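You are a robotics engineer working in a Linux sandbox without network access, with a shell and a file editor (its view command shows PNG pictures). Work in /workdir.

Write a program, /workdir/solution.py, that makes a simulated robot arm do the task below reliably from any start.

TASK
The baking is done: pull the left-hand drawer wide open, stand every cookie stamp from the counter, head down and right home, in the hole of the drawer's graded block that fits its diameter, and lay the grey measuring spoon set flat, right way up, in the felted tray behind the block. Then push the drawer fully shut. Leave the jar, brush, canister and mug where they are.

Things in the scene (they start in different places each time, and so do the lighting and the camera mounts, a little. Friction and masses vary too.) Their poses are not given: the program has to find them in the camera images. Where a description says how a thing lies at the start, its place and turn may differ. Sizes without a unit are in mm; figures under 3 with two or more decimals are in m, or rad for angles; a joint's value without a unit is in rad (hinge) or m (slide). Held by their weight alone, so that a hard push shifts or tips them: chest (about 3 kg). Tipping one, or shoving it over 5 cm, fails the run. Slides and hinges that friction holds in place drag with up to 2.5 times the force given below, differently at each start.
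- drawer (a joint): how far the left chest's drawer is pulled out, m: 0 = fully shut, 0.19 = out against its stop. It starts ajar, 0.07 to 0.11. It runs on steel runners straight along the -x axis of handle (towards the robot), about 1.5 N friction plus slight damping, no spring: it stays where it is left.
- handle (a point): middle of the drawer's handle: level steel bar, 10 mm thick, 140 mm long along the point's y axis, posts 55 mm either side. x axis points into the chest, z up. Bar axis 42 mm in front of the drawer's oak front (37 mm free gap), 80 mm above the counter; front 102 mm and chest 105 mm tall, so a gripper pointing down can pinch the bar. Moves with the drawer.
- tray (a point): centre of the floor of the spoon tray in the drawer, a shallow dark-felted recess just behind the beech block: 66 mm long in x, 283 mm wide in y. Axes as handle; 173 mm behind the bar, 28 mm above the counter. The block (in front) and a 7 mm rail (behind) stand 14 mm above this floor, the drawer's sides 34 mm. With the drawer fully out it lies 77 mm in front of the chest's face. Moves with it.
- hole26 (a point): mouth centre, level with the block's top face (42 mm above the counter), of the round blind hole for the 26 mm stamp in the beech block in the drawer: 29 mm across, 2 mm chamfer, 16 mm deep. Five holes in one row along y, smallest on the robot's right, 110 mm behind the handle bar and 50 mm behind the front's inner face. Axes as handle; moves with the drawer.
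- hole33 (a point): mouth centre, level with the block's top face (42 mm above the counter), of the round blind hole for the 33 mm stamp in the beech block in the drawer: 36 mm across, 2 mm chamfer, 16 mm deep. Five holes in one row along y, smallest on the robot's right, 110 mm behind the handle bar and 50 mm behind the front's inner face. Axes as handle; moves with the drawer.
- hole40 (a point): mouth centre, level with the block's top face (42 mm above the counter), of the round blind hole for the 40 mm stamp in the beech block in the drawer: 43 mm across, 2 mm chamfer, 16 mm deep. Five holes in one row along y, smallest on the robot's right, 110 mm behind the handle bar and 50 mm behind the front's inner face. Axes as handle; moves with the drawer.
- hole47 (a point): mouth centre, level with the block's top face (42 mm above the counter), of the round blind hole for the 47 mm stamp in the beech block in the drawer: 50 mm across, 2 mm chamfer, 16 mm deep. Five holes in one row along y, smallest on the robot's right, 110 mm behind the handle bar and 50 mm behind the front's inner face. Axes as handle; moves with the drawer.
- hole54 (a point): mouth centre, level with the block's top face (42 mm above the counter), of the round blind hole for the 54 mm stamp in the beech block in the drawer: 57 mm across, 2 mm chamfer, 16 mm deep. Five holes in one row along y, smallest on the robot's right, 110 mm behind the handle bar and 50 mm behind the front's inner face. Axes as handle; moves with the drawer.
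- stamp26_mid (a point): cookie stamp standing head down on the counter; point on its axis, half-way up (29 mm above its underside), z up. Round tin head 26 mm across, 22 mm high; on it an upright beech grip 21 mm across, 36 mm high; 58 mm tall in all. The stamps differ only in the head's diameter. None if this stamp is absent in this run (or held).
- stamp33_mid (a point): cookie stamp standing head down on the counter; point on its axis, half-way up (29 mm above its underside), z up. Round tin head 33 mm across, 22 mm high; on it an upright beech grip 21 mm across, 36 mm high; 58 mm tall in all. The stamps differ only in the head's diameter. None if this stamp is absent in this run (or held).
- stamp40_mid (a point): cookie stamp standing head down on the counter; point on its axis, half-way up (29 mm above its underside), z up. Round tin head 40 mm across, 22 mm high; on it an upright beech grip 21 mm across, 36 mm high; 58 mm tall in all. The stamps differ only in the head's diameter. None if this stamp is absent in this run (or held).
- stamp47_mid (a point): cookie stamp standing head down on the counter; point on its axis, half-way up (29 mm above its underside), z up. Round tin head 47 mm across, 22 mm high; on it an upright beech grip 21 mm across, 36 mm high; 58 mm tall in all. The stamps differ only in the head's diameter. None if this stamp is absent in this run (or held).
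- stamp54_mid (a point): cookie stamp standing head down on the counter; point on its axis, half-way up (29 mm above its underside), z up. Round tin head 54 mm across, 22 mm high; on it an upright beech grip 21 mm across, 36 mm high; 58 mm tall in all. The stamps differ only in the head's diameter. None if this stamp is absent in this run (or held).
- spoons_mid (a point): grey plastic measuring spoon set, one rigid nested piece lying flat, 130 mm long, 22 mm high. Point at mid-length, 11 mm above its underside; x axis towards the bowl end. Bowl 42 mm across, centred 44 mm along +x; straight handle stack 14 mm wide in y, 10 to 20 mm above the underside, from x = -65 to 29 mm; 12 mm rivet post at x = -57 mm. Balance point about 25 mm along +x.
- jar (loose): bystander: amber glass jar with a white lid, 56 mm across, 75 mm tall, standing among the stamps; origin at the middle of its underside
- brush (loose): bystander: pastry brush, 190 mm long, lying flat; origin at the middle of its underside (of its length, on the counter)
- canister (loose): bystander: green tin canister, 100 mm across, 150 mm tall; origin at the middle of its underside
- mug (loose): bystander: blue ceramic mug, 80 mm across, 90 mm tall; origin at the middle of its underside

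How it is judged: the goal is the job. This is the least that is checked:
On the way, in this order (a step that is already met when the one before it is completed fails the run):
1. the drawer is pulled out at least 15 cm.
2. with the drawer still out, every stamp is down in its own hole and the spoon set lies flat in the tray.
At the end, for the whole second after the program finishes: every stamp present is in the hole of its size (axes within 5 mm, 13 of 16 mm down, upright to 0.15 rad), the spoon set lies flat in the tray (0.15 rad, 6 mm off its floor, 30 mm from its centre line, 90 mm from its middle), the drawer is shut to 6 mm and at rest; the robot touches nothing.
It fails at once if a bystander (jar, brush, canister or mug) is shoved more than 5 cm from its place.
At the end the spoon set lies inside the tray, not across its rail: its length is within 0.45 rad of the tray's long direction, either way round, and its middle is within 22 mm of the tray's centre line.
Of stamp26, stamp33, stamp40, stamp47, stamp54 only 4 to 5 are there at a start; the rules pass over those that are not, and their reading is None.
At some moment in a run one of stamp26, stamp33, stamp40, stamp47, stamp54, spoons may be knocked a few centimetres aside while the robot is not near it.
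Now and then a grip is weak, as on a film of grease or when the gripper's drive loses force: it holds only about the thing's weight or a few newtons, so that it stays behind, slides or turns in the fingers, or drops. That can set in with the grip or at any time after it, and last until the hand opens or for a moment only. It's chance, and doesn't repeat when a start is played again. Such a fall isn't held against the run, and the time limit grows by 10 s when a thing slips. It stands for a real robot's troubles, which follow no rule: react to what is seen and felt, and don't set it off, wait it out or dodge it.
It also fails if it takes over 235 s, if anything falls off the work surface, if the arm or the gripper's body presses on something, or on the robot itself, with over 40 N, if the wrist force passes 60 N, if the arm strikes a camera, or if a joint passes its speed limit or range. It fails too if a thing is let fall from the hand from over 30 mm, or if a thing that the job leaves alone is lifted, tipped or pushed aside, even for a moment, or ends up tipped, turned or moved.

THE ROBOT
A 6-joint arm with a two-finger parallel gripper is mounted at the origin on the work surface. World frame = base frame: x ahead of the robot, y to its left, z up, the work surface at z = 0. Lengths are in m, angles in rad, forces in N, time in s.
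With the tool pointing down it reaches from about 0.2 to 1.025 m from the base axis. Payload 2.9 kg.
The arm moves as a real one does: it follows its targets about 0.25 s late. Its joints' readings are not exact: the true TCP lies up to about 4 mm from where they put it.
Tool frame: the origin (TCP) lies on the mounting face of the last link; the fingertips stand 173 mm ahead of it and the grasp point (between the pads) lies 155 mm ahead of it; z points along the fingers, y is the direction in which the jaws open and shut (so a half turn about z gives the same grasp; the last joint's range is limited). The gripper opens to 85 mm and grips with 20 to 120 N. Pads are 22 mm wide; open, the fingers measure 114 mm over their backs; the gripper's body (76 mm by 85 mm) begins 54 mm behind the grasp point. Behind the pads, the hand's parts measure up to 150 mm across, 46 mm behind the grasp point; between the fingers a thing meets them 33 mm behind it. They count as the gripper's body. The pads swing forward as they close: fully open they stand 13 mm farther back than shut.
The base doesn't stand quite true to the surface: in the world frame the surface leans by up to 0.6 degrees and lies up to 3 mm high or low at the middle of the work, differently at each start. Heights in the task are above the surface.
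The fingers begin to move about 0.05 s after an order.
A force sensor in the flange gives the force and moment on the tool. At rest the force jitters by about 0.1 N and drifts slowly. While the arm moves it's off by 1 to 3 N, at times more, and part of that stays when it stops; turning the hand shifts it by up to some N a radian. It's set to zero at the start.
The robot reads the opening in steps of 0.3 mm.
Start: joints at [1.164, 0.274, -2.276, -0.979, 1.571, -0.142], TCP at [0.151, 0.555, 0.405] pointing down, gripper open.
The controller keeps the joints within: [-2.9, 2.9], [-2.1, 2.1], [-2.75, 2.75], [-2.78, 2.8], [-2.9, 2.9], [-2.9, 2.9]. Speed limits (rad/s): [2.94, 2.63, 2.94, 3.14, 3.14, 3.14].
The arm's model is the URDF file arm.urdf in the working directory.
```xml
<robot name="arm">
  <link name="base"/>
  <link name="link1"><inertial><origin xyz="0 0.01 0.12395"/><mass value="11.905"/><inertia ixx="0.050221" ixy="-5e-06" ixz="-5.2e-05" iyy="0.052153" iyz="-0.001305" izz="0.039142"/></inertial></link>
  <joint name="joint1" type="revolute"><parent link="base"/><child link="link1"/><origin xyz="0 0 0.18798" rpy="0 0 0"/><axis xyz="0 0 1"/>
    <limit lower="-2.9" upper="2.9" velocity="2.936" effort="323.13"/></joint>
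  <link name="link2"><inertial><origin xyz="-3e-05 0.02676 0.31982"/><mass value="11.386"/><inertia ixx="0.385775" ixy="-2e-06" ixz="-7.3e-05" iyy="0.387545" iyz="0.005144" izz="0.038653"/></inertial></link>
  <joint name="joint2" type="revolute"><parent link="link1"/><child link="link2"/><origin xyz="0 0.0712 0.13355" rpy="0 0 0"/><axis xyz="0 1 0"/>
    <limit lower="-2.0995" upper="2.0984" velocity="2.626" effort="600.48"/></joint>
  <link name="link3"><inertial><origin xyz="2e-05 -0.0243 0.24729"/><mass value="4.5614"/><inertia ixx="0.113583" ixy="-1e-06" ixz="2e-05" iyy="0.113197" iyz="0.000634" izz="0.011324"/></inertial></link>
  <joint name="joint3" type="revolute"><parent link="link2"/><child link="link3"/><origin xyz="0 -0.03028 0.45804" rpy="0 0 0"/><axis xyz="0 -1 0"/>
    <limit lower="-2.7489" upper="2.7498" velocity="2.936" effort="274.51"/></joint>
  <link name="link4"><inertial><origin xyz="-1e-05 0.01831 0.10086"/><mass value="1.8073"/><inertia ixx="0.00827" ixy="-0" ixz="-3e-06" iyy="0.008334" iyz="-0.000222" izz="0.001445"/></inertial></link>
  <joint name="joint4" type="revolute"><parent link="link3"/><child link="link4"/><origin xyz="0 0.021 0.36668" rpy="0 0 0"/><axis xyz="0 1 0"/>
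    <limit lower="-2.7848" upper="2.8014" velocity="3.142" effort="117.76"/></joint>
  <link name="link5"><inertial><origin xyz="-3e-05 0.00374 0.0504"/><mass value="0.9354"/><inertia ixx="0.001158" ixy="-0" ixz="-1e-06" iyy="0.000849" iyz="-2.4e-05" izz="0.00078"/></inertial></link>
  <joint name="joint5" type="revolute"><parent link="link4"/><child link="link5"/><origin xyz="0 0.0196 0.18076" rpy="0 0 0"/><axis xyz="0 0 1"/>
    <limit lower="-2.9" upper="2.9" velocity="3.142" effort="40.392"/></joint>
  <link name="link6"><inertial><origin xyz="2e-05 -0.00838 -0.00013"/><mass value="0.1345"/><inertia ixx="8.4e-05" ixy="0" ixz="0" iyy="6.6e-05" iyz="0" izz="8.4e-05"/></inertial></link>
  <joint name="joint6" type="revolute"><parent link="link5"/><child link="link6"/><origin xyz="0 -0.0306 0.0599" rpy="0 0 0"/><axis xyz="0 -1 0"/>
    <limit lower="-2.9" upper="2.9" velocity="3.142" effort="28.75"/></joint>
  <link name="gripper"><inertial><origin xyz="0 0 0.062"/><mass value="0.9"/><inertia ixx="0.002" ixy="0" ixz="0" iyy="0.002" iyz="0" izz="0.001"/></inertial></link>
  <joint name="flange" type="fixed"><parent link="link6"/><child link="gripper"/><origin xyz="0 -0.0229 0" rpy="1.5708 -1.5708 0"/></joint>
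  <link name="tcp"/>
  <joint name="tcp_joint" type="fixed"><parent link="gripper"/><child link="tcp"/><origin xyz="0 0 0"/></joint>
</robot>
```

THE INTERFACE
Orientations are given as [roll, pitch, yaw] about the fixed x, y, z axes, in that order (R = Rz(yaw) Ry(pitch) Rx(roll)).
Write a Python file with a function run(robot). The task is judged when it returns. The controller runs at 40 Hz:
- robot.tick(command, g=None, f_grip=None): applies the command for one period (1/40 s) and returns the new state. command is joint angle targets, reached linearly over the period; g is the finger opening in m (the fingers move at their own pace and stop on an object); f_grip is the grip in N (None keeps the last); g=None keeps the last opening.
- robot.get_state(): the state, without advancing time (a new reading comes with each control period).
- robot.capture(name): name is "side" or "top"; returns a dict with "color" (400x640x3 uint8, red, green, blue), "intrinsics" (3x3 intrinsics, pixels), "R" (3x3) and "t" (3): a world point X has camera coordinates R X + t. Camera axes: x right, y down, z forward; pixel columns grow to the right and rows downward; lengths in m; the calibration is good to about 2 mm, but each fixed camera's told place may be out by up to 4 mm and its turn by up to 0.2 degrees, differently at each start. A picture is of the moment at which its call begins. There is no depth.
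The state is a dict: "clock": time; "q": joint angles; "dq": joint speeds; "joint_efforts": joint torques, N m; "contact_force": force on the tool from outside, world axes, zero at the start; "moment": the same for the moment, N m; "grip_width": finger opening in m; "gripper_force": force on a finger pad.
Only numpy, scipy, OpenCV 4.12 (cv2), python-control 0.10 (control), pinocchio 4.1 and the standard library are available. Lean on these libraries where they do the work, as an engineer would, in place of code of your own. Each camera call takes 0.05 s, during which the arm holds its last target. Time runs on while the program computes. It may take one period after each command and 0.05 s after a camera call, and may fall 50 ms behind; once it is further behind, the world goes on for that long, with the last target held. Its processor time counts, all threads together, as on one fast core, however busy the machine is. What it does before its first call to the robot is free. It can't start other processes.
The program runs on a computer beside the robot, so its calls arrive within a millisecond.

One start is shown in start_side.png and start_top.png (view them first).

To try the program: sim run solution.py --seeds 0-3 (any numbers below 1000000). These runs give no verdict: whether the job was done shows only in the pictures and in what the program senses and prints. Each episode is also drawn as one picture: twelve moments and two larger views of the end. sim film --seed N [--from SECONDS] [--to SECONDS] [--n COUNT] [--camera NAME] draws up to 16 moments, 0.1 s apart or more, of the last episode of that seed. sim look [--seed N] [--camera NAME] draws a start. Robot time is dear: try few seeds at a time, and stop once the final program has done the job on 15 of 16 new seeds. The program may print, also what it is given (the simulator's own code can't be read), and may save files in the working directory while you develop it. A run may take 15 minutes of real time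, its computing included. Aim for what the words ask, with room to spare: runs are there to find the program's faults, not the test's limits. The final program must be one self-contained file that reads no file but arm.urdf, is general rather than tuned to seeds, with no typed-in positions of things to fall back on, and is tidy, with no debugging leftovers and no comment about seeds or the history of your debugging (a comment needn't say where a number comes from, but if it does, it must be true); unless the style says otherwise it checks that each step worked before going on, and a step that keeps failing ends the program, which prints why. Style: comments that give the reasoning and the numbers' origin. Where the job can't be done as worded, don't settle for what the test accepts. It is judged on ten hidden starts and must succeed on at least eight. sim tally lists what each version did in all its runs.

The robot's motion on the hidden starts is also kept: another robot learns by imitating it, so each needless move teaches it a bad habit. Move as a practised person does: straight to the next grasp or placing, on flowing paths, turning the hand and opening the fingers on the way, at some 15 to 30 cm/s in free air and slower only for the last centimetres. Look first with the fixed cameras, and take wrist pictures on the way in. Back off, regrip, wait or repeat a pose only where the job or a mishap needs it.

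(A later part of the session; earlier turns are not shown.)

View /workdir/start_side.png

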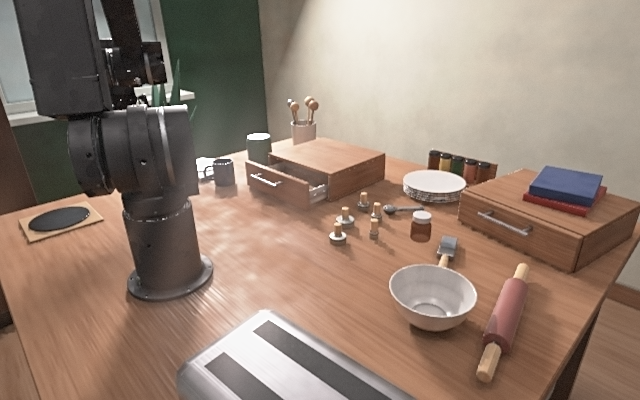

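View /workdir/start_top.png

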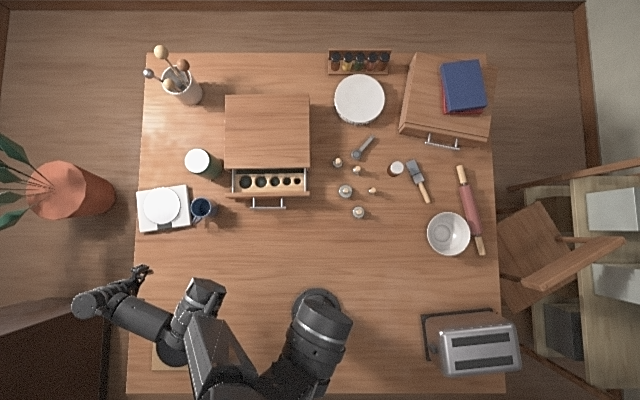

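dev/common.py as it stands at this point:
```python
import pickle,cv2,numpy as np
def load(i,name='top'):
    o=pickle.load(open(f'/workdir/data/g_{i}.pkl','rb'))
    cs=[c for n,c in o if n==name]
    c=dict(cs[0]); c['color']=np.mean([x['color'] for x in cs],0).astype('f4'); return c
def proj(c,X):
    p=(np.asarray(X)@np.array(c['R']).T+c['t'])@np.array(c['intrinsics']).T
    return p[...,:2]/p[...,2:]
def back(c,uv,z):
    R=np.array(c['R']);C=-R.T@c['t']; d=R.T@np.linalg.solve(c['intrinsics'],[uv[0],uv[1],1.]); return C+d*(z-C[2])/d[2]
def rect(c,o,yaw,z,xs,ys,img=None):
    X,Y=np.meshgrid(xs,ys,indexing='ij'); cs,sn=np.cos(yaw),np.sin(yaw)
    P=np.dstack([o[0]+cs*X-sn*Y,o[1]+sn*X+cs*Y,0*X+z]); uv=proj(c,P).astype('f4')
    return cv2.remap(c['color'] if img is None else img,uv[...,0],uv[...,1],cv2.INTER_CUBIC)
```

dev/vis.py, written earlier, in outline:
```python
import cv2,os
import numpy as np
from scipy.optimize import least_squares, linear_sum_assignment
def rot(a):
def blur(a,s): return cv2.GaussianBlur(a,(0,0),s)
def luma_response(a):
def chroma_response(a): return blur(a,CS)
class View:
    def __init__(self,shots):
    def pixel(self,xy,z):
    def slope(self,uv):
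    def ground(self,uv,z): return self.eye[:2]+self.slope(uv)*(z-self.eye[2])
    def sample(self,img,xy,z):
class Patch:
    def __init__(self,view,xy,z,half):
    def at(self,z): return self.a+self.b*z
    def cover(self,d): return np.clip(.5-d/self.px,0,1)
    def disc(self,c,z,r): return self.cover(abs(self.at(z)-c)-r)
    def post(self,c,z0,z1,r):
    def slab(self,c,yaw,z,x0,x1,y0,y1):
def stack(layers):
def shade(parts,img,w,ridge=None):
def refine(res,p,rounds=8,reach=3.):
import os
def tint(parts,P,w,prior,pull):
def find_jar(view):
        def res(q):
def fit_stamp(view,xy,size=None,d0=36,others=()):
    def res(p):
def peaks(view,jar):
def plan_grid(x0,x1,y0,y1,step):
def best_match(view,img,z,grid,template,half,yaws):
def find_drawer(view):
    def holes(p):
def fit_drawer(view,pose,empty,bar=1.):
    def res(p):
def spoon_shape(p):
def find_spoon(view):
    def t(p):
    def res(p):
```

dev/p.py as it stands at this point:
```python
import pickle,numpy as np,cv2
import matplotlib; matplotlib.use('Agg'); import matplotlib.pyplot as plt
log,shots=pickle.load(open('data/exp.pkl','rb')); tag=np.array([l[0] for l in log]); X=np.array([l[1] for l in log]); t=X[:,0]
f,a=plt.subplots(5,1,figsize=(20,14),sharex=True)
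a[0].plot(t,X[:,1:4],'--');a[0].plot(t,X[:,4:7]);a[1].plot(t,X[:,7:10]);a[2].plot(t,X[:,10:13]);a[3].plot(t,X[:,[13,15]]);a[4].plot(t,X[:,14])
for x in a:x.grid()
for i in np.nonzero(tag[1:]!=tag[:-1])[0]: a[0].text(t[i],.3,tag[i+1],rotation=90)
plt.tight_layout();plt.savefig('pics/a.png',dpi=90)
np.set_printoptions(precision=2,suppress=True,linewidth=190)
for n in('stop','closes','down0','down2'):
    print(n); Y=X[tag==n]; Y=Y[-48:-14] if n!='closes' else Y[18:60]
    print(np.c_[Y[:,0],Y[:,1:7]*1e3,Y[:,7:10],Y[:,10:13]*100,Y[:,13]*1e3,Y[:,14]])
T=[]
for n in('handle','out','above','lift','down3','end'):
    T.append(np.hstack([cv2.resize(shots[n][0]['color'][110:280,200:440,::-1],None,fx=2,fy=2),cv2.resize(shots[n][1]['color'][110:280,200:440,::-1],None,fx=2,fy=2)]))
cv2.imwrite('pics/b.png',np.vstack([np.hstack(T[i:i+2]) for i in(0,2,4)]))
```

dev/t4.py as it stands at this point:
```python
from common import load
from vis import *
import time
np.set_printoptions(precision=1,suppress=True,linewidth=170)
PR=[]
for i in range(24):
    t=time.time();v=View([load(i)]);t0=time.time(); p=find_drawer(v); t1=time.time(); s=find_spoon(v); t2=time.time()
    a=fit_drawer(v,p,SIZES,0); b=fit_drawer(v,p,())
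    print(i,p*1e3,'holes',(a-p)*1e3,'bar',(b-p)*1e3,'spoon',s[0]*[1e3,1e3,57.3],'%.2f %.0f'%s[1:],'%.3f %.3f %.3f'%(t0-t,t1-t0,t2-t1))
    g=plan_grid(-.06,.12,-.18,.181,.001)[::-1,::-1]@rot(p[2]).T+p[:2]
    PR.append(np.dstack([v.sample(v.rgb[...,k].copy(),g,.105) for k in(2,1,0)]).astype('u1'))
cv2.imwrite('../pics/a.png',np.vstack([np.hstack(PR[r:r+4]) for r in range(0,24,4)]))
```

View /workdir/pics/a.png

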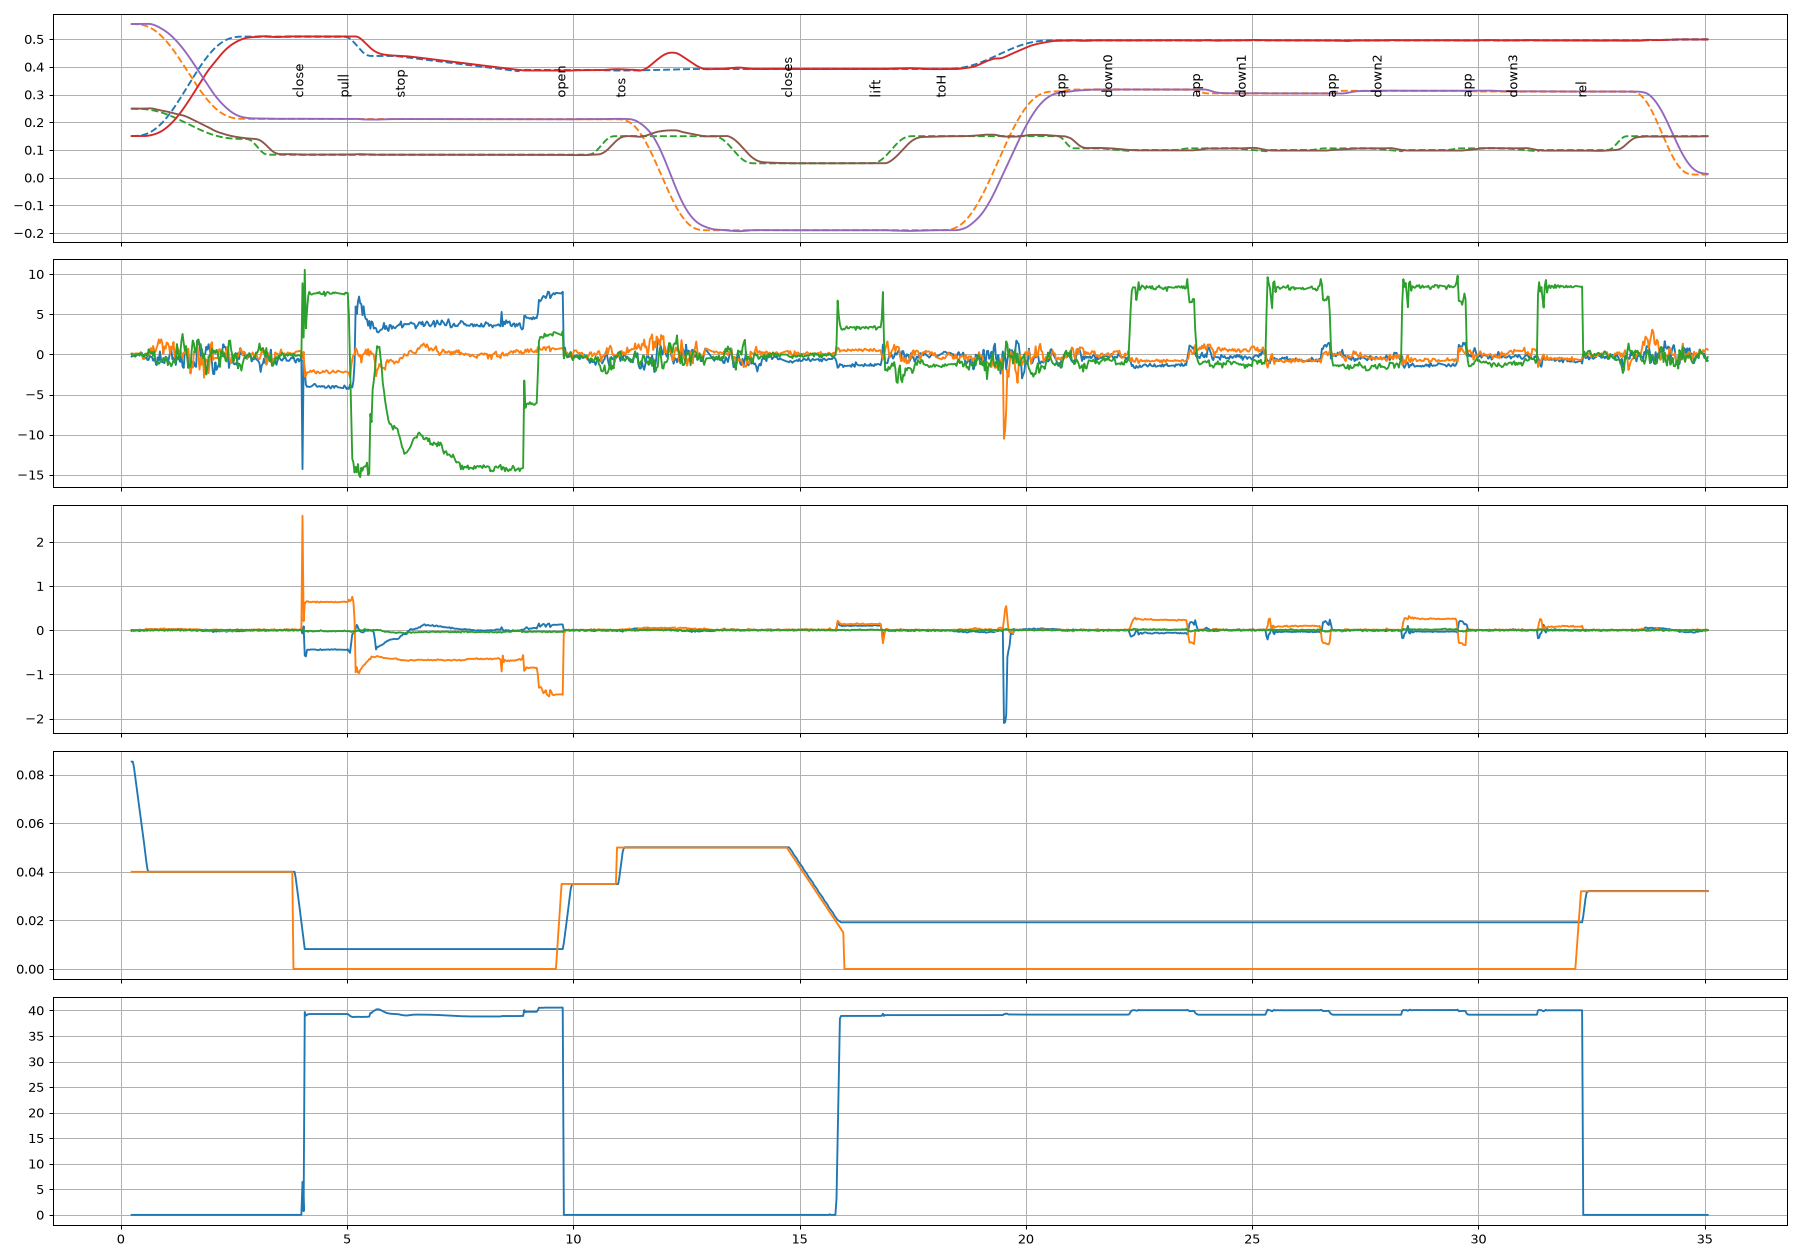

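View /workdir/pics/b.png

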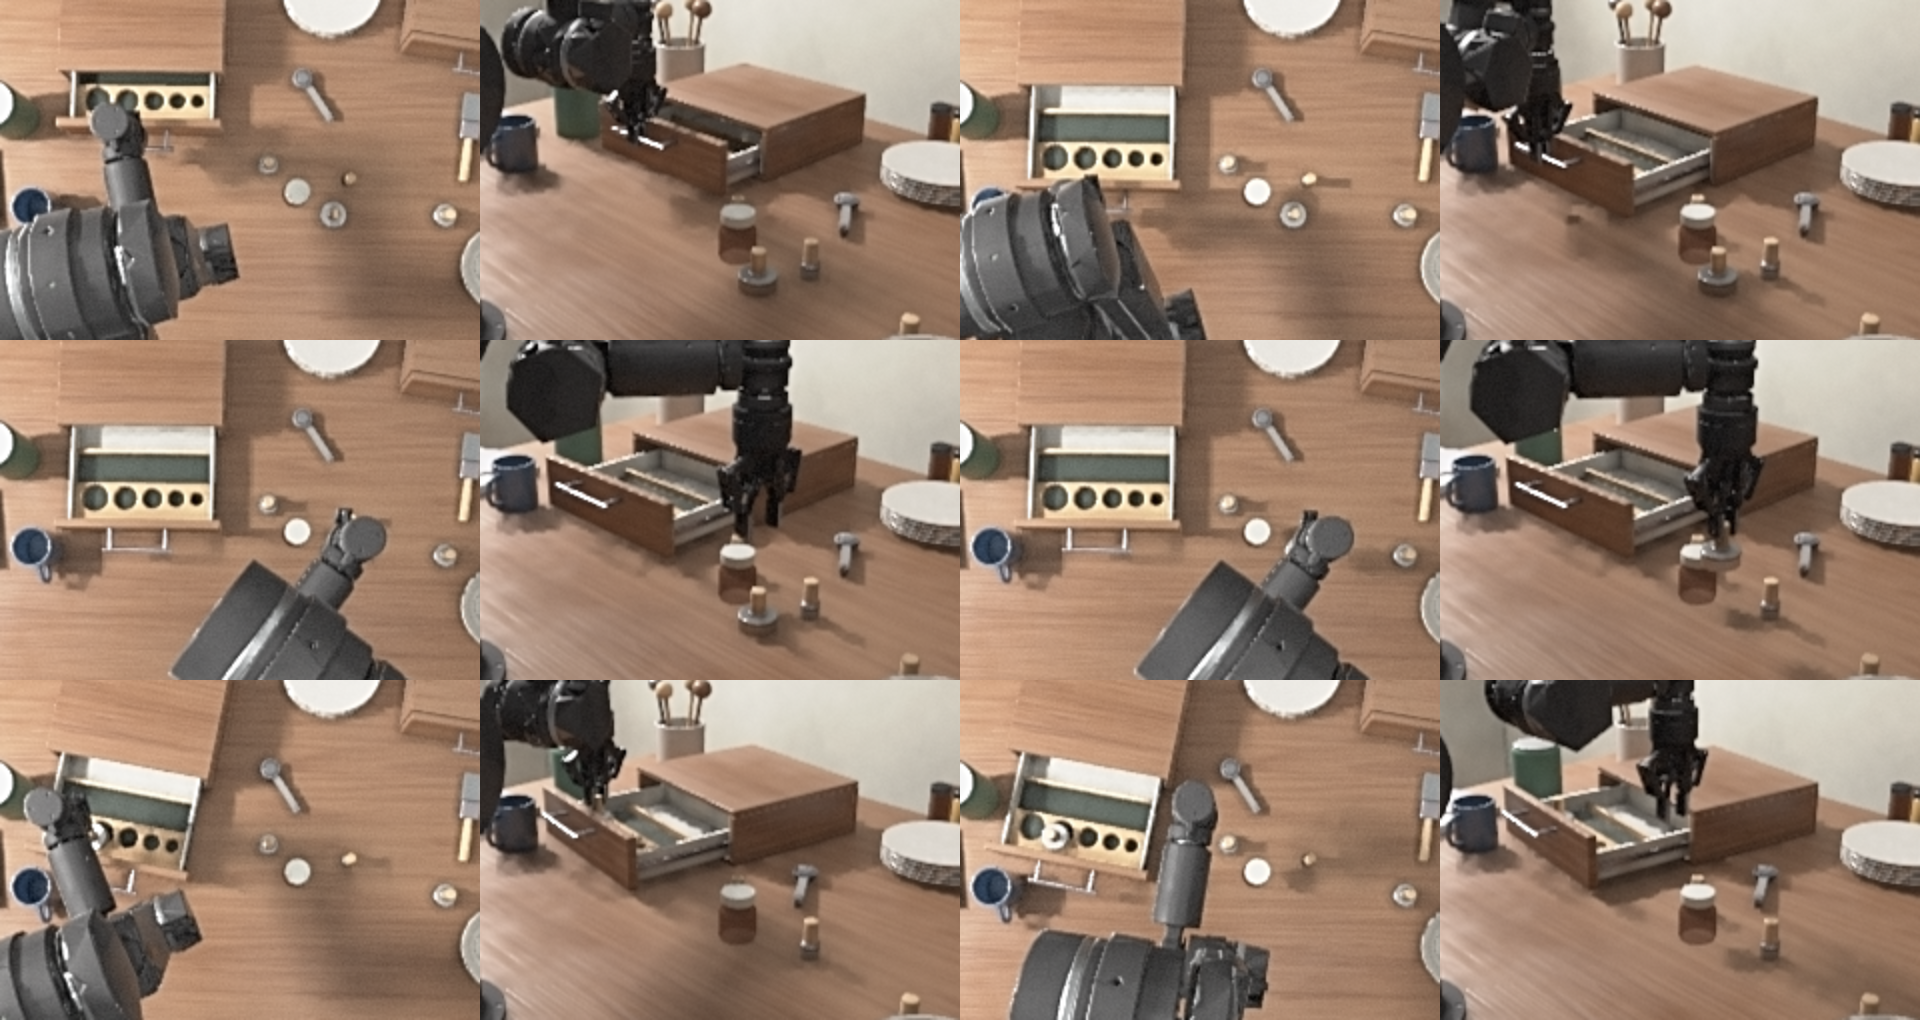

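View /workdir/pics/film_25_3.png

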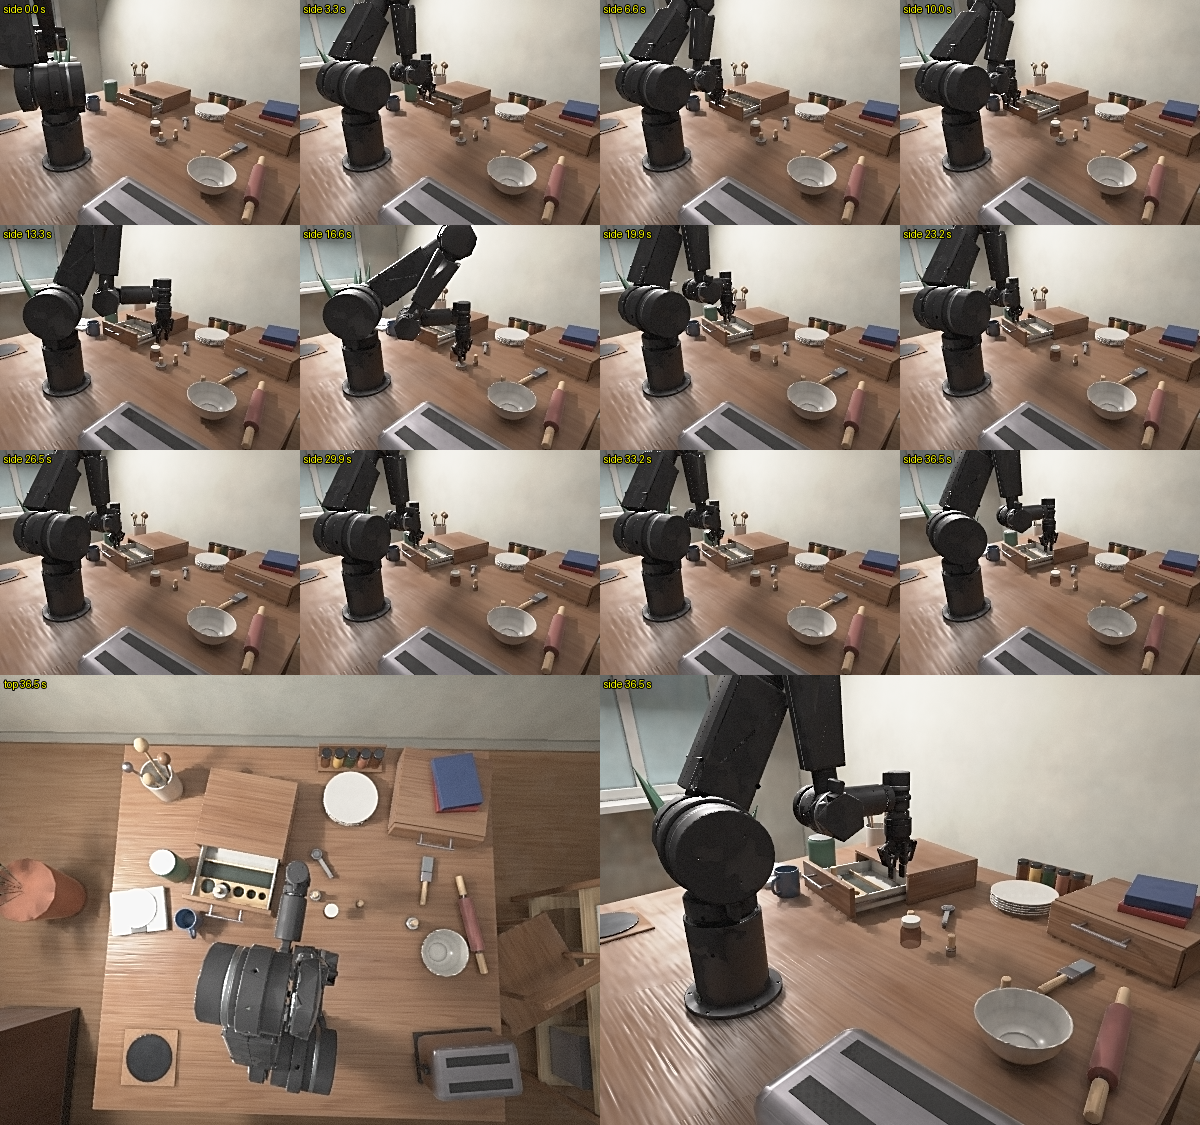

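```bash
cd /workdir; cat > dev/p2.py <<'E'
import pickle,numpy as np
import matplotlib; matplotlib.use('Agg'); import matplotlib.pyplot as plt
log,shots=pickle.load(open('data/exp.pkl','rb')); tag=np.array([l[0] for l in log]); X=np.array([l[1] for l in log]); t=X[:,0]
qc,q=X[:,16:22],X[:,22:28]
print(qc.min(0),q.min(0))
f,a=plt.subplots(4,4,figsize=(22,14))
for c,(t0,t1) in enumerate([(2.3,4.3),(8.3,11),(21,25),(11,15)]):
    m=(t>t0)&(t<t1)
    for j in range(4):
        a[j,c].plot(t[m],qc[m,j]*1e3,'--');a[j,c].plot(t[m],q[m,j]*1e3,'.-');a[j,c].grid()
plt.tight_layout();plt.savefig('pics/a.png',dpi=85)
m=np.nonzero(t<3.7)[0][30:]
for j in (0,1,2,3,5):
    A=np.array([qc[m-k,j] for k in range(26)]).T; print(j,[round(np.abs(q[m,j]-A[:,k]).max(),4) for k in range(7,13)])
E
python3 dev/p2.py; cd dev; cat > t5.py <<'E'
from common import load
from vis import *
for i in range(24):
    v=View([load(i)]); p=find_drawer(v); L,G=ajar(v,p); q=np.argmax((L[4:]-L[:-4])[15:75])*1e-3+.017+.05
    h=p[:2]-(.11+.19-q)*np.array([np.cos(p[2]),np.sin(p[2])]); jar=find_jar(v); xy,d=peaks(v,jar)
    print(i,'%.3f'%q,h.round(3),'r %.3f'%np.hypot(*h),[(*np.round(x,2).tolist(),round(np.hypot(*x),3).item()) for x in xy if np.hypot(*x)<.46 ])
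E
python3 t5.py
```

View /workdir/pics/a.png

```text
[-0.63839356  0.26690458 -2.86549772 -2.14172044  1.57079269 -2.22110746] [-0.63874479  0.26964434 -2.74842735 -2.14244569  1.57054221 -2.22114857]
0 [np.float64(0.0464), np.float64(0.0292), np.float64(0.0135), np.float64(0.0137), np.float64(0.0295), np.float64(0.0467)]
1 [np.float64(0.0354), np.float64(0.0253), np.float64(0.0177), np.float64(0.0209), np.float64(0.0326), np.float64(0.0448)]
2 [np.float64(0.0196), np.float64(0.0162), np.float64(0.0133), np.float64(0.0104), np.float64(0.0131), np.float64(0.02)]
3 [np.float64(0.0354), np.float64(0.028), np.float64(0.0224), np.float64(0.029), np.float64(0.0396), np.float64(0.0506)]
5 [np.float64(0.0604), np.float64(0.0389), np.float64(0.02), np.float64(0.0185), np.float64(0.0383), np.float64(0.0601)]
0 0.089 [0.413 0.123] r 0.431 [(0.42, -0.05, 0.427)]
1 0.091 [0.326 0.177] r 0.371 [(0.42, -0.15, 0.45), (0.31, -0.32, 0.445)]
2 0.078 [0.373 0.261] r 0.456 []
3 0.097 [0.416 0.211] r 0.467 [(0.39, -0.19, 0.435)]
4 0.103 [0.413 0.191] r 0.455 [(0.42, -0.1, 0.435)]
5 0.070 [0.388 0.202] r 0.437 [(0.44, -0.09, 0.45), (0.42, -0.16, 0.452)]
6 0.095 [0.329 0.212] r 0.392 []
7 0.101 [0.378 0.266] r 0.462 [(0.42, -0.08, 0.429)]
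8 0.072 [0.383 0.145] r 0.410 [(0.41, -0.12, 0.423)]
9 0.068 [0.412 0.129] r 0.431 []
10 0.085 [0.37  0.139] r 0.395 [(0.42, -0.15, 0.447), (0.35, -0.26, 0.437)]
11 0.105 [0.376 0.211] r 0.431 []
12 0.103 [0.384 0.203] r 0.435 [(0.36, -0.27, 0.454)]
13 0.105 [0.349 0.181] r 0.393 [(0.37, -0.23, 0.438)]
14 0.084 [0.401 0.183] r 0.440 [(0.32, -0.27, 0.421)]
15 0.086 [0.378 0.243] r 0.449 []
16 0.073 [0.365 0.198] r 0.415 []
17 0.098 [0.322 0.192] r 0.375 [(0.43, -0.12, 0.447)]
18 0.086 [0.323 0.239] r 0.402 []
19 0.080 [0.42  0.201] r 0.466 []
20 0.097 [0.407 0.181] r 0.446 [(0.42, -0.02, 0.421)]
21 0.107 [0.452 0.175] r 0.484 [(0.31, -0.29, 0.428)]
22 0.073 [0.346 0.2  ] r 0.399 []
23 0.097 [0.376 0.218] r 0.435 []
```

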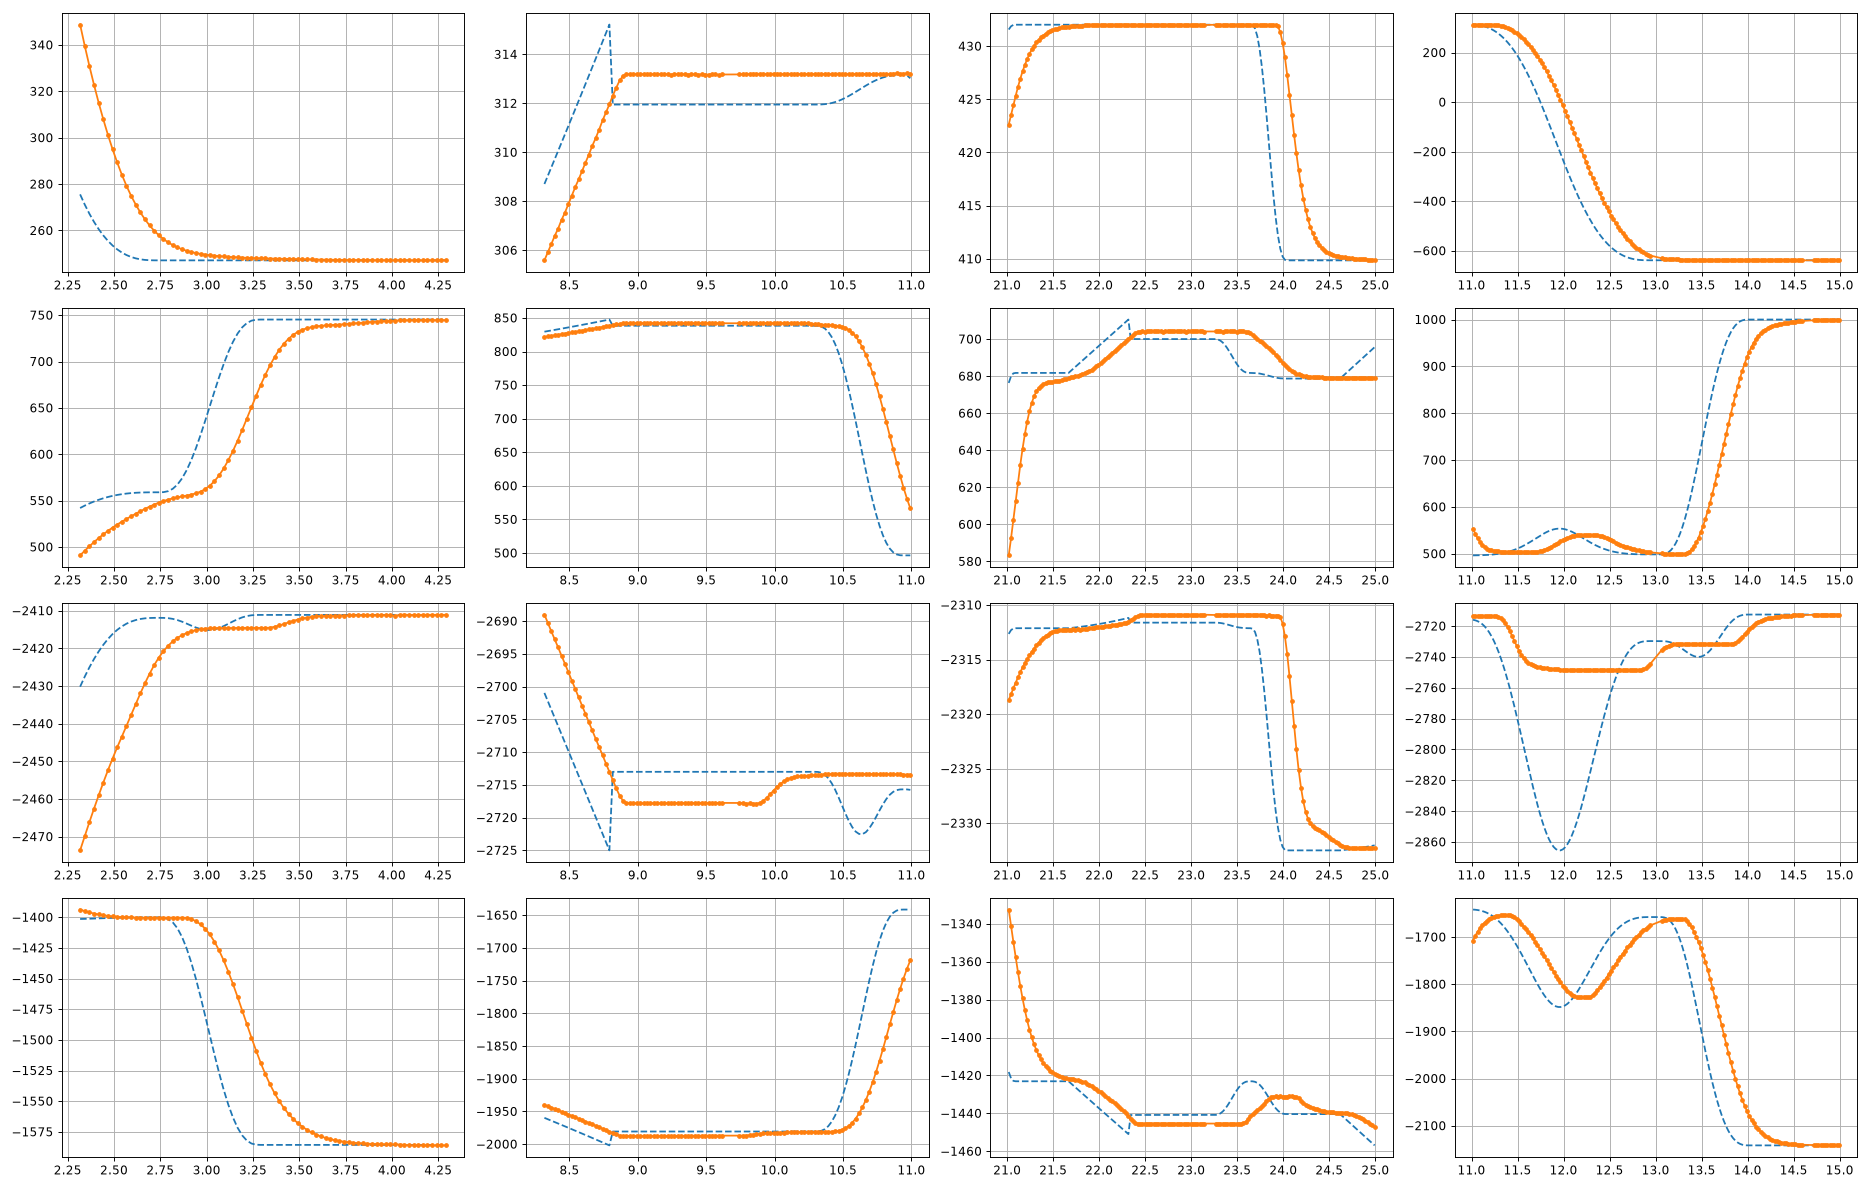

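```bash
cd /workdir; cat > dev/p3.py <<'E'
import pickle,numpy as np,sys,cv2
sys.path.insert(0,'dev')
from vis import *
import pinocchio as pin
log,shots=pickle.load(open('data/exp.pkl','rb'))
m=pin.buildModelFromUrdf('arm.urdf');d=m.createData();T=[]
for n,(top,side,q) in shots.items():
    pin.framesForwardKinematics(m,d,np.array(q));M=d.oMf[m.getFrameId('tcp')]
    v=View([top]); c=M.translation+[0,0,.11]
    g=plan_grid(-.08,.08,-.08,.08,.0004)[::-1,::-1]+c[:2]
    im=np.dstack([v.sample(v.rgb[...,k].copy(),g,c[2]) for k in(2,1,0)]).astype('u1'); cv2.circle(im,(200,200),2,(0,0,255),-1); cv2.putText(im,n,(5,15),0,.6,(0,255,255));T.append(im[:400,:400])
T+=[T[0]*0]*(12-len(T))
cv2.imwrite('pics/a.png',np.vstack([np.hstack(T[r:r+4]) for r in range(0,12,4)]))
tag=np.array([l[0] for l in log]); X=np.array([l[1] for l in log]); t=X[:,0]; qc,q=X[:,16:22],X[:,22:28]
from scipy.optimize import least_squares
for j in (0,1,2,3,5):
    k=t<3.75 ; tt=np.arange(0,3.8,.001)
    def sim(p):
        u=np.interp(tt-p[0],t[k],qc[k,j]); from scipy.signal import lfilter
        a=np.exp(-.001/p[1]); y=lfilter([1-a],[1,-a],u-u[0])+u[0]; return np.interp(t[k],tt,y)-q[k,j]
    r=least_squares(sim,[.1,.14]); print(j,r.x,abs(r.fun).max())
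E
python3 dev/p3.py
```

View /workdir/pics/a.png

```text
0 [0.10666788 0.13282818] 0.0022639620006275063
1 [0.12130017 0.14547302] 0.009332845714528748
2 [0.13673959 0.11656651] 0.00843180606318894
3 [0.08692417 0.15345555] 0.002844274516630274
5 [0.09113028 0.14996902] 0.0036868721736642573
```

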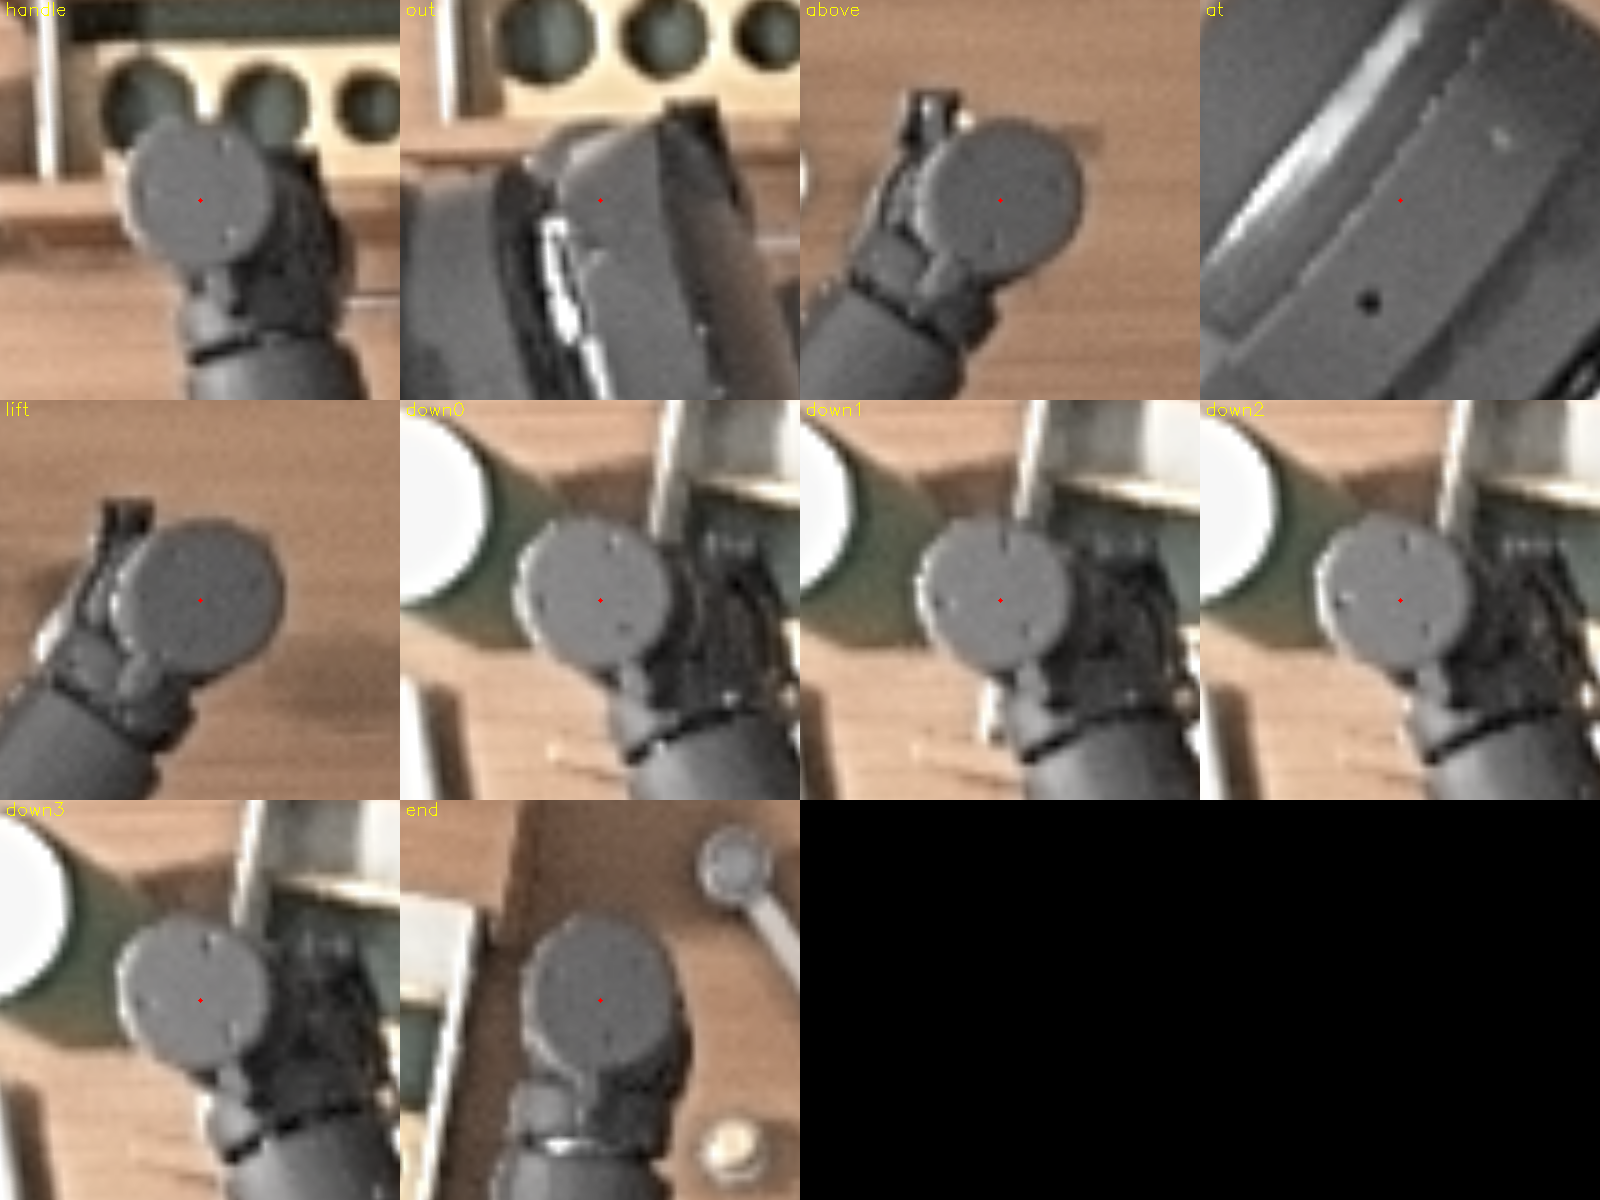

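```bash
cd /workdir; cat > dev/p4.py <<'E'
import pickle,numpy as np
from scipy.optimize import least_squares
from scipy.signal import lfilter
import matplotlib; matplotlib.use('Agg'); import matplotlib.pyplot as plt
log,shots=pickle.load(open('data/exp.pkl','rb'));X=np.array([l[1] for l in log]); t=X[:,0]; qc,q=X[:,16:22].copy(),X[:,22:28]
qc[:,2]=np.maximum(qc[:,2],-2.7489)
T=np.c_[t-.025,t].ravel(); h=.005; tt=np.arange(0,t[-1]+.1,h)
f,ax=plt.subplots(5,1,figsize=(20,14))
for a_,j in zip(ax,(0,1,2,3,5)):
    U=np.c_[np.r_[qc[0,j],qc[:-1,j]],qc[:,j]].ravel()
    def sim(p,fr=True):
        u=np.interp(tt-p[0],T,U); a=np.exp(-h/p[1]); u=lfilter([1-a],[1,-a],u-u[0])+u[0]
        b,Ti=abs(p[2])*1e-3*fr,p[3]; y=u[0];I=0;out=[]
        for x in u.tolist():
            e=x-y+I
            if e>b:y+=e-b
            elif e<-b:y+=e+b
            I+=(x-y)*h/Ti; out.append(y)
        return (np.interp(t,tt,out)-q[:,j])*1e3
    r=least_squares(sim,[.1,.14,3,.6],diff_step=1e-2,loss='soft_l1',f_scale=.5,x_scale=[.01,.01,1,.2]); print(j,r.x,r.fun.std(),sim(r.x,False).std())
    a_.plot(t,sim(r.x,False));a_.plot(t,r.fun);a_.grid();a_.set_ylim(-12,12)
plt.tight_layout();plt.savefig('pics/a.png',dpi=85)
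E
python3 dev/p4.py
```

View /workdir/pics/a.png

```text
0 [0.10505962 0.13604269 4.33749289 0.21695623] 0.7432737298948995 1.1866979790697225
1 [0.11321828 0.13656675 5.30096157 0.55915465] 2.7168076893011204 4.249560753499017
2 [0.10067056 0.149044   5.92588542 0.23208229] 1.6279868702540508 2.6602783637945087
3 [0.08717964 0.15810096 3.89897812 0.5090993 ] 1.7887870735231541 3.07155442497846
5 [0.09098491 0.15255345 4.79986044 0.22983319] 0.6714828026211022 1.3956317612922564
scipy/optimize/_lsq/least_squares.py:235: RuntimeWarning: overflow encountered in square
  z = (f / f_scale) ** 2
```

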